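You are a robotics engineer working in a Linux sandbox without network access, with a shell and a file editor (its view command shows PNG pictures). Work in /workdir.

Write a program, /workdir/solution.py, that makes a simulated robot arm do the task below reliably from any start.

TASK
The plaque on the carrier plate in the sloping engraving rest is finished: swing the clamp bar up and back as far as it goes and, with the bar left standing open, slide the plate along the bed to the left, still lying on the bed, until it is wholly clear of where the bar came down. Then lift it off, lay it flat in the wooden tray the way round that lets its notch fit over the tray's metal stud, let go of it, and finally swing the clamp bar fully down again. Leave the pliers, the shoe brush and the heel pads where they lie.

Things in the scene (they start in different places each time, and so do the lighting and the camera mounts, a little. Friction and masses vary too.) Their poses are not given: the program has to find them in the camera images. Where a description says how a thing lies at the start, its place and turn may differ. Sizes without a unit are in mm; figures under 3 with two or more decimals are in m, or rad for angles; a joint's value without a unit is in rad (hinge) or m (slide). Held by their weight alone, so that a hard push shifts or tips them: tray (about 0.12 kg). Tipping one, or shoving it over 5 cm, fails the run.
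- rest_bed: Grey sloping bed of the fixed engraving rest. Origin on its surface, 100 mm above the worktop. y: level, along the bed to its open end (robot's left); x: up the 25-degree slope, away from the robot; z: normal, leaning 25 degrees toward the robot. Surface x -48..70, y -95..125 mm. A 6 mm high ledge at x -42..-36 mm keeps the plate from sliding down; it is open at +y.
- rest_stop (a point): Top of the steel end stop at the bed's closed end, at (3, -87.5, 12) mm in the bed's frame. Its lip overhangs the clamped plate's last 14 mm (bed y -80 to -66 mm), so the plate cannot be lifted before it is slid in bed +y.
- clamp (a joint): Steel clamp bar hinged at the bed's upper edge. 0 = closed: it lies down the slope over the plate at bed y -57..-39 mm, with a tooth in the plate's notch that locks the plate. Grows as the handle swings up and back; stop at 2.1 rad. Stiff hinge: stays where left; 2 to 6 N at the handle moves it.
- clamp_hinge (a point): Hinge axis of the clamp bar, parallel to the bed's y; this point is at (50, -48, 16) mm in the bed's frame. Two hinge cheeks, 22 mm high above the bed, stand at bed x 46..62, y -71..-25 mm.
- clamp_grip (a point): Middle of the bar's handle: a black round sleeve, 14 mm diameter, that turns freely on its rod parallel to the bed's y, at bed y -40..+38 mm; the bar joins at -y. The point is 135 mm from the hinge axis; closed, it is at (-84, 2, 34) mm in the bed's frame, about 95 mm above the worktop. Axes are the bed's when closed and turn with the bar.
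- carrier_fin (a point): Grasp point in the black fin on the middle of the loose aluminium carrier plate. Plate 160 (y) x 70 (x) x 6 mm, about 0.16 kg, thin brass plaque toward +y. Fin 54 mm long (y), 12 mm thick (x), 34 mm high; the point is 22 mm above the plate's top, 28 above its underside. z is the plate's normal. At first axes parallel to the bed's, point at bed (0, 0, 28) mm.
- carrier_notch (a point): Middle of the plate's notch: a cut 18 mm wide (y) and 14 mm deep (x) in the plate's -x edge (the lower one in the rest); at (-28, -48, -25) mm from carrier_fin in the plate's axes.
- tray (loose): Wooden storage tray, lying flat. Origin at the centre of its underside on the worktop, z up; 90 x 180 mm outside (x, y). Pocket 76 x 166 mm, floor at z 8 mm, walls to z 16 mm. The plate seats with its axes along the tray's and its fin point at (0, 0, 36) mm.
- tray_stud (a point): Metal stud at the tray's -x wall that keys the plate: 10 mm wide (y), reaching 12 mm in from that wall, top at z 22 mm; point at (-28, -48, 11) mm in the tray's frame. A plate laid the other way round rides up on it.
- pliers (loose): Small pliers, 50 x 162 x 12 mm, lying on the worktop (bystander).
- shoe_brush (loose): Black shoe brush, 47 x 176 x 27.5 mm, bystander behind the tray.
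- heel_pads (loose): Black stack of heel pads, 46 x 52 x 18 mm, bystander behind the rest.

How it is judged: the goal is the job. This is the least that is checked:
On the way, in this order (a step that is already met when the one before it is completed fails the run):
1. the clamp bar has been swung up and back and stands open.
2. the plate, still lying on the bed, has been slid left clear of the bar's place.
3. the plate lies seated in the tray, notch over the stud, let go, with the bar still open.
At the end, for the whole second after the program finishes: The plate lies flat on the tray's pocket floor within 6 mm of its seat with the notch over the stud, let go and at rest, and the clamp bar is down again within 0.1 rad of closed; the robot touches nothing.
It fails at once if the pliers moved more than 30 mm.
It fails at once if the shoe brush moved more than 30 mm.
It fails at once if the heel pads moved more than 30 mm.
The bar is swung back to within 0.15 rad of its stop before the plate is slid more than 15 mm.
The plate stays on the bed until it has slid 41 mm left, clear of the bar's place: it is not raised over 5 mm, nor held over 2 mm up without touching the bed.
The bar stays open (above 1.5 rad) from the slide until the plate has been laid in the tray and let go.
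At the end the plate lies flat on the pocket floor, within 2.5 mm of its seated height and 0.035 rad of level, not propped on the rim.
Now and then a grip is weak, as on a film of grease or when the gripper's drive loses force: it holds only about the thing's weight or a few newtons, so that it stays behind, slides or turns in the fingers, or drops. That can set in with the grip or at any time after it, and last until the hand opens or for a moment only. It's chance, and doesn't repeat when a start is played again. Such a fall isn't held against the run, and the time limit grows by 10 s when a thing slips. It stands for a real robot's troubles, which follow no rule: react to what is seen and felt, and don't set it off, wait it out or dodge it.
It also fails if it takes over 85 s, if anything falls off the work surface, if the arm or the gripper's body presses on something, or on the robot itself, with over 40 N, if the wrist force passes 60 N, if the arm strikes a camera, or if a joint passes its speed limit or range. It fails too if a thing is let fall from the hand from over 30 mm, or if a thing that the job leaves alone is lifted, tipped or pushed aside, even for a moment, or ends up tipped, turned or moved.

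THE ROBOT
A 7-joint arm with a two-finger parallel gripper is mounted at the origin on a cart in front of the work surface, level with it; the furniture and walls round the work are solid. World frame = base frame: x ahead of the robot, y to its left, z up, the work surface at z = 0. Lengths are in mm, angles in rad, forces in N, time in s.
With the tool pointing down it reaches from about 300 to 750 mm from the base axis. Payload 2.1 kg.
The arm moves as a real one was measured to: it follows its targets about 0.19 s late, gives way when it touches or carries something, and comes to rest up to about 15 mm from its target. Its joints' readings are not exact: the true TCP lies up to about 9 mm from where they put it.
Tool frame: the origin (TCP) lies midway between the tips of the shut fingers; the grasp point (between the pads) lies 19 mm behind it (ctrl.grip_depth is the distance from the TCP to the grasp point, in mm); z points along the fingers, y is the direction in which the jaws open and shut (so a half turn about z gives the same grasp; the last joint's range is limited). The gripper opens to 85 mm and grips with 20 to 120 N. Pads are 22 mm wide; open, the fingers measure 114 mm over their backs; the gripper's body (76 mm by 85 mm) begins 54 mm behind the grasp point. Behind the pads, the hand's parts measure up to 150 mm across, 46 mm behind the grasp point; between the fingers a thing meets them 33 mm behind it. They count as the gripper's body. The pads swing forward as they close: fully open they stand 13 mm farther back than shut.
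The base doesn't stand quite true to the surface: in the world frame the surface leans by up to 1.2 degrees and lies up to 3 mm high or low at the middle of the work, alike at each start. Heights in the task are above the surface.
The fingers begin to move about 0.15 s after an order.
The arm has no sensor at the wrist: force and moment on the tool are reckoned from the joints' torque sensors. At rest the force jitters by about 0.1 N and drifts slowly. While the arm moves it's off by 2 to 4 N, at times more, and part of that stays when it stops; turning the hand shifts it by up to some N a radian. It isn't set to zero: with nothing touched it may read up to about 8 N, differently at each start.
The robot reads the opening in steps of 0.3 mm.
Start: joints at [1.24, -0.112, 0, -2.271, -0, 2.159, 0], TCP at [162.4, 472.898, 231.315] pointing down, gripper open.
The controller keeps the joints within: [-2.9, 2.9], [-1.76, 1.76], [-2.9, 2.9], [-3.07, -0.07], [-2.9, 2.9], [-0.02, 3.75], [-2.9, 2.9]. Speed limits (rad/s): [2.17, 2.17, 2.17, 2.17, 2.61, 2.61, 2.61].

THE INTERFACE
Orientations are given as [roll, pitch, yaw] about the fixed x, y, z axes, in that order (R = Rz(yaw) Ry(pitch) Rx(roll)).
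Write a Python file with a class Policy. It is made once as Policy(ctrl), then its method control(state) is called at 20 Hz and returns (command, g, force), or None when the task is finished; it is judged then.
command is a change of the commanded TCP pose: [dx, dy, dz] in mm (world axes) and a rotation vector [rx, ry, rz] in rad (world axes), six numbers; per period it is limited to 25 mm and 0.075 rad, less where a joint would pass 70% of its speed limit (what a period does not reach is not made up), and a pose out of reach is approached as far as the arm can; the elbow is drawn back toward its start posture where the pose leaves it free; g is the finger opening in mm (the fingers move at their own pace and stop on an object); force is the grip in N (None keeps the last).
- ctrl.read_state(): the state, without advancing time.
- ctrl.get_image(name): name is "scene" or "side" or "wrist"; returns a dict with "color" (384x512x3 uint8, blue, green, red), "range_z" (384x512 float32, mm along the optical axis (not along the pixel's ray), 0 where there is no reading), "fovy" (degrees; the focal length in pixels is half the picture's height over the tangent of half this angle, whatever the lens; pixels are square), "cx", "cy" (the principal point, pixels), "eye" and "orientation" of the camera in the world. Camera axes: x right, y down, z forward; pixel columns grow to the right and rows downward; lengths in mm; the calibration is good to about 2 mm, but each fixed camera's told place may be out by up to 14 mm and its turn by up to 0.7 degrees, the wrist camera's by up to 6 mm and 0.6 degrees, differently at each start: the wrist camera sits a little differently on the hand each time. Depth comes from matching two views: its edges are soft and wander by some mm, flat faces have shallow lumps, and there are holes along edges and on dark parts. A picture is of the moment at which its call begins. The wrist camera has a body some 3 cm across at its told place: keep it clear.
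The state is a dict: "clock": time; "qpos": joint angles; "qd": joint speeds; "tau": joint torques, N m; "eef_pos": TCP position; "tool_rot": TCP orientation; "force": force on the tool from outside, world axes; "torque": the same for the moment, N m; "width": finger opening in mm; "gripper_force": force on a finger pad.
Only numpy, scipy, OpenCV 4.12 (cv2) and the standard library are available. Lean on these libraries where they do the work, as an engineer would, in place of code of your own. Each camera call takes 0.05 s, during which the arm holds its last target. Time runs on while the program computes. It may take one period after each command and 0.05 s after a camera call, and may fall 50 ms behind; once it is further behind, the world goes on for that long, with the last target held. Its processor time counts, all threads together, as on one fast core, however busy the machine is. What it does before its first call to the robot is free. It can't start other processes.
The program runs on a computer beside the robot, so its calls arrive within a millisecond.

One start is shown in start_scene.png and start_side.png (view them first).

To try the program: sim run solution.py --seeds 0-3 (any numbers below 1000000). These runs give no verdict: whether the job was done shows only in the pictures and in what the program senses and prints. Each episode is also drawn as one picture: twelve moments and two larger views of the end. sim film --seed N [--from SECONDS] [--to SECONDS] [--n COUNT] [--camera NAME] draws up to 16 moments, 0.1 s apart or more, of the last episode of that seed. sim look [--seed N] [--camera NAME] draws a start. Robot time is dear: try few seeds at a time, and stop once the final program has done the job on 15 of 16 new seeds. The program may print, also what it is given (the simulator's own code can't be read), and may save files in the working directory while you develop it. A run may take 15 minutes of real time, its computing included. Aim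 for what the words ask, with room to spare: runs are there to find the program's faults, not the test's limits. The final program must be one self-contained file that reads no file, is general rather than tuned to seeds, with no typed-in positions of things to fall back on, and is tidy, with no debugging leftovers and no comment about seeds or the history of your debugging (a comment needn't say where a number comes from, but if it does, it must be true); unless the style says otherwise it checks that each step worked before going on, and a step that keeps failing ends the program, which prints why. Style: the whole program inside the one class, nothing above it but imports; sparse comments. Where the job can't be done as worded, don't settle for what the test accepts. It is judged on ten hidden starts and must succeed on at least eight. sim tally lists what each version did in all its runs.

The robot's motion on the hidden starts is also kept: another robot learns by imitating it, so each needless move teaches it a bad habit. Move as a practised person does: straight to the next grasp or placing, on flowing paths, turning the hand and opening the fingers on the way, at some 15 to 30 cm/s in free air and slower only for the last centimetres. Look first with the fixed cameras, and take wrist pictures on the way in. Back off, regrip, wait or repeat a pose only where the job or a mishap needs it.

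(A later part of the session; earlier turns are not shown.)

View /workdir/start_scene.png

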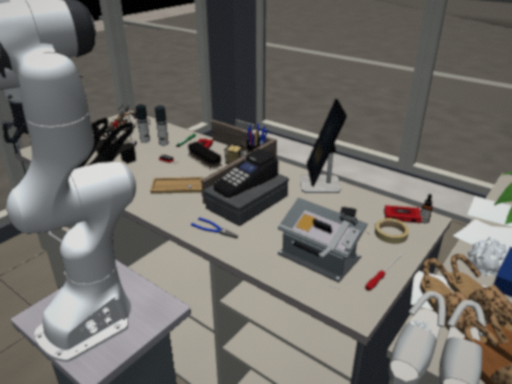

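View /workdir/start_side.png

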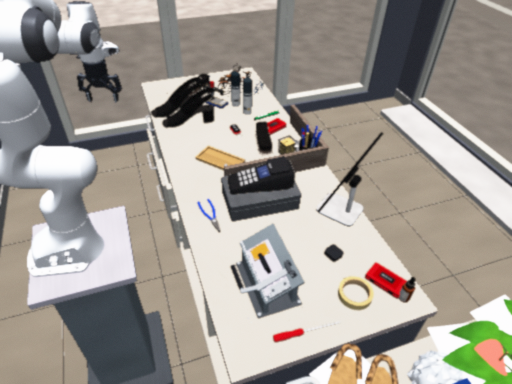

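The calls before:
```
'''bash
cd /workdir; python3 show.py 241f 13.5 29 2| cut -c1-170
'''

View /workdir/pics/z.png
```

```text
13.55 [557.  229.6 196.3] e [ 6.7 73.2 -3.9] b [-7.6 14.1 22. ] F [ 2.   0.1 -2.7] w10.7 g61 q7 -0.99 L174 move_plate/carry/until
13.65 [560.  255.1 191.4] e [  5.2  63.3 -17. ] b [-7.6 15.2 22. ] F [ 2.  -0.3 -1.6] w10.7 g61 q7 -0.97 L150 move_plate/carry/until
13.75 [563.3 279.3 181.1] e [  3.2  49.9 -29.2] b [-7.6 16.3 22. ] F [ 1.9  1.  -1.5] w10.7 g61 q7 -0.95 L125 move_plate/carry/until
13.85 [565.4 299.7 164.1] e [  2.   35.3 -37.4] b [-7.7 17.2 22. ] F [ 0.8  2.1 -1.1] w10.7 g61 q7 -0.92 L99 move_plate/carry/until
13.95 [564.4 313.8 141.9] e [  3.7  23.  -38.8] b [-7.6 17.9 22. ] F [ 0.6  0.7 -1.1] w10.7 g61 q7 -0.90 L75 move_plate/carry/until
14.10 [563.3 325.2 104. ] e [  5.3  11.4 -24.8] b [-7.  19.4 22. ] F [ 0.7  0.2 -3.2] w10.7 g61 q7 -0.88 L51 move_plate/seat/until
14.20 [564.2 327.4  81.2] e [ 4.5  9.1 -9.7] b [-6.3 20.9 22. ] F [ 2.4  1.2 -2.1] w10.7 g61 q7 -0.87 L44 move_plate/seat/until
14.30 [565.8 327.7  62. ] e [0.4 5.2 0.6] b [-5.6 22.  22. ] F [-0.5 -1.1 -4.3] w10.7 g61 q7 -0.87 L37 move_plate/seat/until
14.45 [567.7 327.6  45.5] e [-2.2  4.3 12. ] b [-5.5 22.  22. ] F [-0.   0.2 -4. ] w10.7 g61 q7 -0.87 L32 move_plate/seat/until
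14.55 [569.3 328.4  41.2] e [-4.1  3.1 11.6] b [-5.7 22.  22. ] F [ 0.6  0.5 -3. ] w10.7 g61 q7 -0.86 L28 move_plate/seat/until
14.65 [570.6 328.8  38.1] e [-5.4  2.5 10. ] b [-7.6 22.  22. ] F [ 1.1  1.1 -1.7] w10.7 g61 q7 -0.86 L23 move_plate/seat/until
14.75 [570.9 328.5  34.8] e [-5.7  2.6 11. ] b [-9.1 22.  22. ] F [-1.  -0.9  8.4] w10.7 g63 q7 -0.86 L21 move_plate/seat/until
14.85 [571.6 329.3  34.6] e [-6.5  1.8 11.2] b [-10.8  22.   22. ] F [ 0.4 -0.1  3.9] w10.7 g61 q7 -0.86 L21 move_plate/seat/until
14.95 [572.3 329.8  34.4] e [-7.3  2.  11.3] b [-14.6  22.   22. ] F [-1.  -0.1  5.3] w10.7 g62 q7 -0.86 L21 move_plate/seat/until
15.10 [572.4 330.   34.4] e [-7.4  2.  11.3] b [-16.1  22.   22. ] F [-0.4 -1.9  5.9] w10.7 g62 q7 -0.86 L21 move_plate/seat/until
15.20 [572.1 330.2  34.3] e [-7.1  1.9 11.3] b [-17.5  22.   22. ] F [ 0.6 -1.9  5.5] w10.7 g62 q7 -0.86 L21 move_plate/seat/until
15.30 [571.7 330.6  34.3] e [-6.7  1.6 11.3] b [-19.7  22.   22. ] F [ 0.7 -1.5  4.6] w10.7 g62 q7 -0.86 L21 move_plate/seat/until
15.40 [571.2 331.   34.3] e [-6.2  1.1 11.4] b [-21.3  22.   22. ] F [ 1.6 -1.6  4.7] w10.7 g62 q7 -0.86 L21 move_plate/seat/until
15.50 [570.3 331.8  34.2] e [-5.3  0.3 11.4] b [-22.  22.  22.] F [ 2.6 -2.3  4.8] w10.7 g62 q7 -0.86 L21 move_plate/seat/until
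15.60 [569.2 332.7  34.2] e [-4.4 -0.5 11.2] b [-22.   21.4  22. ] F [ 1.6 -2.4  4.1] w10.7 g62 q7 -0.86 L21 move_plate/seat/until
15.75 [568.1 333.6  34.2] e [-3.4 -1.4 11.3] b [-22.  21.  22.] F [ 0.6 -1.9  4.5] w10.7 g62 q7 -0.86 L21 move_plate/seat/until
15.85 [568.1 333.5  34.1] e [-3.4 -1.4 11.3] b [-22.   20.8  22. ] F [ 1.5 -0.8  3.9] w10.7 g62 q7 -0.86 L21 move_plate/seat/until
15.95 [568.  333.5  34.2] e [-3.3 -1.4 11.3] b [-22.   20.4  22. ] F [ 1.  -0.7  4.1] w10.7 g62 q7 -0.87 L21 move_plate/seat/until
16.05 [567.9 333.4  34.2] e [-3.3 -1.3 11.2] b [-22.  20.  22.] F [ 0.3 -0.8  4.9] w10.7 g62 q7 -0.87 L21 move_plate/seat/until
16.15 [567.9 333.3  34.2] e [-3.2 -1.2 11.2] b [-22.   19.7  22. ] F [ 0.5 -1.5  5. ] w10.7 g62 q7 -0.88 L21 move_plate/seat/until
16.25 [567.8 333.3  34.2] e [-3.2 -1.1 11.1] b [-22.   19.2  22. ] F [ 0.3 -0.9  5.5] w10.7 g62 q7 -0.88 L21 move_plate/seat/until
16.40 [563.3 331.   31.1] e [1.3 1.1 9.8] b [-21.6  19.8  22. ] F [-0.4 -2.  -2.1] w10.7 g61 q7 -0.89 L16 move_plate/seat/until
16.50 [560.8 329.7  27.4] e [4.  2.4 8.9] b [-20.1  20.7  22. ] F [ 0.2 -0.4  6.3] w10.7 g62 q7 -0.89 L12 move_plate/seat/until
16.60 [560.9 329.9  27.8] e [3.9 2.2 4. ] b [-19.3  21.1  22. ] F [ 0.5 -0.   4.4] w10.7 g61 q7 -0.90 L7 move_plate/seat/until
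16.70 [560.8 329.9  27.7] e [ 4.1  2.2 -0.1] b [-18.4  21.6  22. ] F [-0.3 -0.5  5.8] w10.7 g62 q7 -0.90 L3 move_plate/seat/until
16.85 [560.7 329.8  27.4] e [-0.1  0.1  7.1] b [-18.4  21.6  22. ] F [-0.8 -0.6  8.6] w10.7 g62 q7 -0.90 L56 move_plate/seat/until
16.95 [560.6 329.8  27.4] e [-0.2  0.2 15.1] b [-18.4  21.6  22. ] F [-0.4 -0.6  8.2] w10.7 g62 q7 -0.90 L48 move_plate/seat/until
17.05 [560.7 330.   27.7] e [-0.5  0.1 22.8] b [-18.4  21.6  22. ] F [-0.7 -0.9  7. ] w10.7 g62 q7 -0.90 L40 move_plate/seat/until
17.15 [560.9 330.1  28.1] e [ 0.2  4.5 25. ] b [-18.5  21.5  22. ] F [-0.1  0.3  2.9] w10.7 g61 q7 -0.90 L32 move_plate/seat/until
17.25 [561.  330.4  28.6] e [ 1.4  9.7 20.5] b [-18.7  21.4  22. ] F [0.1 0.3 0.3] w10.7 g61 q7 -0.90 L25 move_plate/seat/until
17.35 [560.5 331.3  28.8] e [ 2.   9.  16.6] b [-18.8  21.3  22. ] F [ 1.8 -0.5 -1.9] w10.7 g61 q7 -0.90 L21 move_plate/seat/until
17.45 [559.  333.8  28.7] e [ 3.5  6.5 16.7] b [-17.6  22.   22. ] F [ 1.3 -0.2 -0.7] w10.7 g61 q7 -0.90 L21 move_plate/seat/pause/until
17.55 [557.7 335.7  28.6] e [ 4.7  4.6 16.8] b [-15.9  22.   22. ] F [ 1.3 -0.6 -0.1] w10.7 g61 q7 -0.90 L21 move_plate/seat/pause/until
17.65 [557.4 336.2  28.6] e [ 3.5  0.5 16.9] b [-13.7  22.   22. ] F [ 1.2 -0.3 -0.6] w10.7 g61 q7 -0.90 L21 move_plate/seat/until
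17.80 [557.5 336.1  28.6] e [ 3.  -0.4 17. ] b [-12.5  22.   22. ] F [ 0.7  1.2 -0.1] w10.7 g61 q7 -0.90 L21 move_plate/seat/until
17.90 [558.  335.3  28.6] e [ 2.3  0.  16.9] b [-11.6  22.   22. ] F [ 1.   1.1 -0.1] w10.7 g61 q7 -0.90 L21 move_plate/seat/until
18.00 [559.  333.7  28.7] e [ 1.3  1.4 16.8] b [-11.5  22.   22. ] F [-0.3  0.8 -0.5] w10.7 g61 q7 -0.90 L21 move_plate/seat/until
18.10 [559.9 332.7  28.8] e [ 0.3  2.3 16.7] b [-11.5  22.   22. ] F [ 0.   0.6 -1.4] w10.7 g61 q7 -0.90 L21 move_plate/seat/until
18.20 [560.8 332.3  28.6] e [-0.5  2.7 16.9] b [-11.7  22.   22. ] F [ 0.5 -0.9 -0.4] w10.7 g61 q7 -0.91 L21 move_plate/seat/until
18.30 [561.5 332.3  28.3] e [-1.8  7.5 17.3] b [-12.5  22.   22. ] F [ 0.5 -1.5  0.3] w10.7 g61 q7 -0.91 L21 move_plate/seat/until
18.45 [562.2 332.6  27.9] e [-2.7  8.5 17.7] b [-13.  22.  22.] F [-0.9 -2.   1. ] w10.7 g61 q7 -0.91 L21 move_plate/seat/until
18.55 [562.3 333.9  27.8] e [-2.9  7.8 17.8] b [-13.4  22.   22. ] F [ 0.2 -1.5 -0.8] w10.7 g61 q7 -0.91 L21 move_plate/seat/until
18.65 [561.4 335.9  27.5] e [-2.   6.2 18. ] b [-14.  22.  22.] F [ 1.4 -1.6 -0.4] w10.7 g61 q7 -0.91 L21 move_plate/seat/until
18.75 [560.5 337.6  27.4] e [-1.1  4.5 18.2] b [-14.2  22.   22. ] F [ 2.2 -2.7 -1.2] w10.7 g61 q7 -0.91 L21 move_plate/seat/until
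18.85 [560.1 338.4  27.3] e [-0.7  3.8 18.3] b [-14.3  22.   22. ] F [ 2.2 -2.7 -0.8] w10.7 g61 q7 -0.91 L21 move_plate/seat/until
18.95 [560.  338.5  27.2] e [-0.5 -0.5 18.4] b [-14.6  22.   22. ] F [ 2.  -3.  -0.6] w10.7 g61 q7 -0.91 L21 move_plate/seat/until
19.10 [560.  338.5  27.2] e [-0.6 -1.7 18.4] b [-14.7  22.   22. ] F [ 1.5 -3.  -0.2] w10.7 g61 q7 -0.91 L21 move_plate/seat/until
19.20 [560.9 338.4  26.8] e [-1.4 -2.1 18.8] b [-15.2  22.   22. ] F [-0.1 -1.7  5.4] w10.7 g62 q7 -0.91 L21 move_plate/seat/until
19.30 [561.1 338.2  26.8] e [-1.6 -2.2 18.8] b [-15.7  21.7  22. ] F [ 1.7 -1.1  1.7] w10.7 g61 q7 -0.91 L21 move_plate/seat/until
19.40 [561.1 337.9  26.9] e [-1.6 -2.  18.8] b [-16.1  21.1  22. ] F [ 2.6 -1.2  1.5] w10.7 g61 q7 -0.91 L21 move_plate/seat/until
19.50 [561.  337.6  26.9] e [-1.5 -1.7 18.7] b [-16.5  20.8  22. ] F [ 2.2 -1.5  1.8] w10.7 g61 q7 -0.91 L21 move_plate/seat/until
19.60 [560.9 337.2  27. ] e [-1.3 -1.3 14.1] b [-16.7  20.6  22. ] F [ 2.2 -1.3  1.5] w10.7 g61 q7 -0.91 L17 move_plate/leave_tray/let_go/until
19.80 [560.6 336.4  27. ] e [-0.9 -0.5  9.6] b [-16.7  20.6  22. ] F [ 1.3 -1.4  2.1] w10.7 g61 q7 -0.91 L12 move_plate/leave_tray/let_go/until
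19.90 [560.1 335.9  26.3] e [-0.3 -0.1  5.8] b [-16.7  20.6  22. ] F [ 1.6 -1.7  0.5] w16.8 g0 q7 -0.91 L7 move_plate/leave_tray/let_go/until
20.00 [557.9 333.7  23.2] e [1.1 1.1 5.3] b [-16.7  20.6  22. ] F [ 1.4 -0.9 -0.1] w31.7 g0 q7 -0.91 L748 move_plate/leave_tray/until
20.10 [556.3 332.1  18.7] e [ 2.8  2.7 19.3] b [-16.7  20.6  22. ] F [ 0.4 -0.3 -0.9] w41.9 g0 q7 -0.91 L739 move_plate/leave_tray/until
20.20 [556.3 331.9  17.2] e [ 2.8  2.9 37. ] b [-16.4  21.   22. ] F [0.5 0.  0.9] w41.9 g0 q7 -0.91 L722 move_plate/leave_tray/until
20.30 [556.8 331.8  18. ] e [ 2.2  3.  58.9] b [-16.   21.4  22. ] F [ 0.3 -0.5 -2.1] w41.9 g0 q7 -0.91 L700 move_plate/leave_tray/until
20.40 [559.2 332.8  23.6] e [-0.1  1.4 79.3] b [-16.   21.6  22. ] F [ 1.2  0.4 -3.3] w41.9 g0 q7 -0.91 L674 move_plate/leave_tray/until
20.50 [561.6 333.8  38.4] e [-2.3 -2.3 90.4] b [-16.2  21.6  22. ] F [ 0.9 -1.1 -2.3] w41.9 g0 q7 -0.92 L648 move_plate/leave_tray/until
20.65 [564.1 334.   76.5] e [ -3.6 -13.2  89.6] b [-16.7  21.7  22. ] F [ 2.1 -1.6  1. ] w41.9 g0 q7 -0.93 L609 return_to_bar/arrive/until
20.75 [565.2 332.6 104. ] e [ -3.4 -24.2  84.9] b [-17.1  21.6  22. ] F [-0.5 -0.6 -0.6] w41.9 g0 q7 -0.94 L583 return_to_bar/arrive/until
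20.85 [567.2 327.6 132.5] e [ -3.8 -35.5  76.3] b [-17.5  21.6  22. ] F [ 0.6  0.2 -2.8] w41.9 g0 q7 -0.96 L557 return_to_bar/arrive/until
20.95 [569.8 318.7 159.8] e [ -4.4 -46.4  65.1] b [-18.1  21.3  22. ] F [1.5 1.6 0.3] w41.9 g0 q7 -0.99 L531 return_to_bar/arrive/until
21.05 [572.4 304.5 182.9] e [ -4.7 -54.8  54.6] b [-18.8  21.   22. ] F [ 0.7 -0.6 -0.3] w41.9 g0 q7 -1.02 L505 return_to_bar/arrive/until
21.15 [575.  284.9 201. ] e [ -4.8 -59.4  45.3] b [-19.5  20.9  22. ] F [ 2.5  0.3 -1.9] w41.9 g0 q7 -1.05 L479 return_to_bar/arrive/until
21.25 [576.3 260.2 214.9] e [ -3.5 -59.9  37.6] b [-20.2  20.9  22. ] F [-0.3  1.4 -1.4] w41.9 g0 q7 -1.10 L453 return_to_bar/arrive/until
21.35 [576.3 232.9 225.3] e [ -1.  -58.   31.9] b [-20.7  21.2  22. ] F [ 0.3 -0.8 -0.4] w41.9 g0 q7 -1.15 L427 return_to_bar/arrive/until
21.45 [577.3 206.  232.6] e [  0.6 -56.6  29. ] b [-21.1  21.7  22. ] F [0.7 1.4 0.3] w41.9 g0 q7 -1.20 L401 return_to_bar/arrive/until
21.55 [578.7 179.7 237.5] e [  1.9 -55.7  28.6] b [-21.4  22.   22. ] F [2.7 0.9 0.6] w41.9 g0 q7 -1.26 L375 return_to_bar/arrive/until
21.65 [579.8 153.7 241. ] e [  3.3 -55.3  29.5] b [-21.7  22.   22. ] F [ 0.5  0.4 -0.1] w41.9 g0 q7 -1.32 L349 return_to_bar/arrive/until
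21.75 [580.9 128.1 244.5] e [  4.8 -55.1  30.6] b [-21.8  22.   22. ] F [ 1.8  0.4 -0.4] w41.9 g0 q7 -1.38 L323 return_to_bar/arrive/until
21.85 [582.1 102.4 248.4] e [  6.3 -54.9  31.1] b [-21.8  22.   22. ] F [-0.3  0.9  0. ] w41.9 g0 q7 -1.45 L297 return_to_bar/arrive/until
21.95 [583.3  76.7 252.8] e [  7.7 -54.7  31.3] b [-21.7  22.   22. ] F [-0.  -1.5 -2.3] w41.9 g0 q7 -1.52 L271 return_to_bar/arrive/until
22.05 [584.4  51.  257.3] e [  9.1 -54.4  31.2] b [-21.6  22.   22. ] F [ 1.3  0.4 -0. ] w41.9 g0 q7 -1.59 L245 return_to_bar/arrive/until
22.15 [585.6  25.4 261.9] e [ 10.5 -54.4  31.1] b [-21.3  22.   22. ] F [1.3 0.5 0.3] w41.9 g0 q7 -1.66 L219 return_to_bar/arrive/until
22.25 [586.9   0.1 266.3] e [ 11.9 -54.5  31.2] b [-21.  22.  22.] F [ 1.3 -0.8  1.2] w41.9 g0 q7 -1.73 L193 return_to_bar/arrive/until
22.35 [587.1 -25.  269.7] e [ 14.2 -54.9  32.4] b [-20.5  22.   22. ] F [0.6 0.6 0.6] w41.9 g0 q7 -1.80 L167 return_to_bar/arrive/until
22.45 [587.6 -49.9 272.9] e [ 16.4 -55.5  33.6] b [-19.8  22.   22. ] F [ 0.1 -0.6 -1.1] w41.9 g0 q7 -1.87 L141 return_to_bar/arrive/until
22.55 [588.9 -74.5 278.2] e [ 17.6 -56.3  32.8] b [-19.1  22.   22. ] F [ 0.5  0.1 -0.7] w41.9 g0 q7 -1.93 L115 return_to_bar/arrive/until
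22.65 [591.4 -99.3 284.7] e [ 17.7 -56.7  30.7] b [-18.3  22.   22. ] F [0.7 0.5 0.4] w41.9 g0 q7 -1.99 L89 return_to_bar/arrive/until
22.75 [ 593.5 -123.9  290.5] e [ 18.4 -52.9  25.6] b [-17.4  22.   22. ] F [ 2.   0.  -0.3] w41.9 g0 q7 -2.05 L68 return_to_bar/arrive/until
22.85 [ 595.8 -148.1  295.4] e [ 19.4 -41.9  13.4] b [-16.2  22.   22. ] F [0.5 0.3 0.2] w41.9 g0 q7 -2.10 L53 return_to_bar/arrive/until
22.95 [ 599.  -170.   297.9] e [ 20.3 -26.3  -3.7] b [-14.6  22.   22. ] F [0.6 0.9 2.2] w41.9 g0 q7 -2.14 L36 return_to_bar/arrive/until
23.05 [ 603.1 -186.6  294.8] e [ 19.  -10.5 -13. ] b [-13.1  22.   22. ] F [-0.9  0.9  2.1] w41.9 g0 q7 -2.18 L23 return_to_bar/arrive/until
23.15 [ 605.9 -195.8  283.9] e [17.6 -1.2 -9. ] b [-11.2  22.   22. ] F [ 0.8 -1.3  0.4] w41.9 g0 q7 -2.20 L16 return_to_bar/arrive/until
23.25 [ 610.7 -196.9  271.1] e [14.1  0.  -2. ] b [-8.6 22.  22. ] F [ 2.4 -1.5  0.8] w41.9 g0 q7 -2.22 L10 return_to_bar/arrive/until
23.35 [ 615.2 -194.9  259.8] e [10.7 -1.9  3.5] b [-7.  21.3 22. ] F [ 0.7 -0.8  0.3] w41.9 g0 q7 -2.22 L4 return_to_bar/arrive/until
23.45 [ 619.4 -193.9  250.5] e [ 7.2 -2.9  9.7] b [-6.2 20.4 22. ] F [ 1.6  0.9 -0. ] w41.9 g0 q7 -2.22 L1 return_to_bar/arrive/until
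23.55 [ 622.8 -194.1  243.7] e [ 4.  -2.6 15.5] b [-5.7 19.7 22. ] F [ 0.9  1.  -0.4] w41.9 g0 q7 -2.22 L0 return_to_bar/arrive/until
23.65 [ 625.1 -195.4  239.6] e [ 1.7 -1.3 19.6] b [-5.5 19.6 22. ] F [ 1.3  0.4 -0. ] w41.9 g0 q7 -2.22 L0 return_to_bar/arrive/until
23.75 [ 626.5 -197.   238.1] e [ 0.4  0.3 21.1] b [-5.5 19.8 22. ] F [ 1.1 -0.2 -0.5] w41.9 g0 q7 -2.22 L0 return_to_bar/arrive/until
23.85 [ 627.4 -198.1  238.3] e [-0.5  1.4 20.9] b [-5.7 20.3 22. ] F [ 2.2 -1.3  0.2] w41.9 g0 q7 -2.22 L0 return_to_bar/arrive/until
23.95 [ 628.1 -198.5  238.4] e [-1.3  1.7 20.8] b [-6.2 20.8 22. ] F [ 1.7 -0.3 -0.8] w41.9 g0 q7 -2.22 L0 return_to_bar/arrive/until
24.05 [ 628.8 -198.1  238.4] e [-2.   1.4 20.8] b [-6.8 21.2 22. ] F [ 0.7 -0.9 -1.3] w41.9 g0 q7 -2.22 L0 return_to_bar/arrive/until
24.15 [ 629.4 -197.4  238.3] e [-2.6  0.7 20.8] b [-7.6 21.2 22. ] F [ 0.1 -0.6 -0.5] w41.9 g0 q7 -2.22 L0 return_to_bar/arrive/until
24.25 [ 629.9 -196.8  238.2] e [-3.1  0.1 20.9] b [-8.4 21.2 22. ] F [ 0.1 -0.5  0.1] w41.9 g0 q7 -2.22 L0 return_to_bar/arrive/until
24.35 [ 630.2 -196.5  238.1] e [-3.4 -0.3 21.1] b [-9.4 21.1 22. ] F [-0.2 -0.7  0.1] w41.9 g0 q7 -2.22 L0 return_to_bar/arrive/until
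24.45 [ 630.4 -196.3  238.1] e [-3.6 -0.5 21.1] b [-10.4  20.9  22. ] F [-0.5 -0.3 -0.2] w41.9 g0 q7 -2.22 L0 return_to_bar/arrive/until
24.55 [ 630.5 -196.2  237.9] e [-3.7 -0.5 21.3] b [-10.9  20.9  22. ] F [ 0.  -0.3 -0.5] w41.9 g0 q7 -2.22 L0
```

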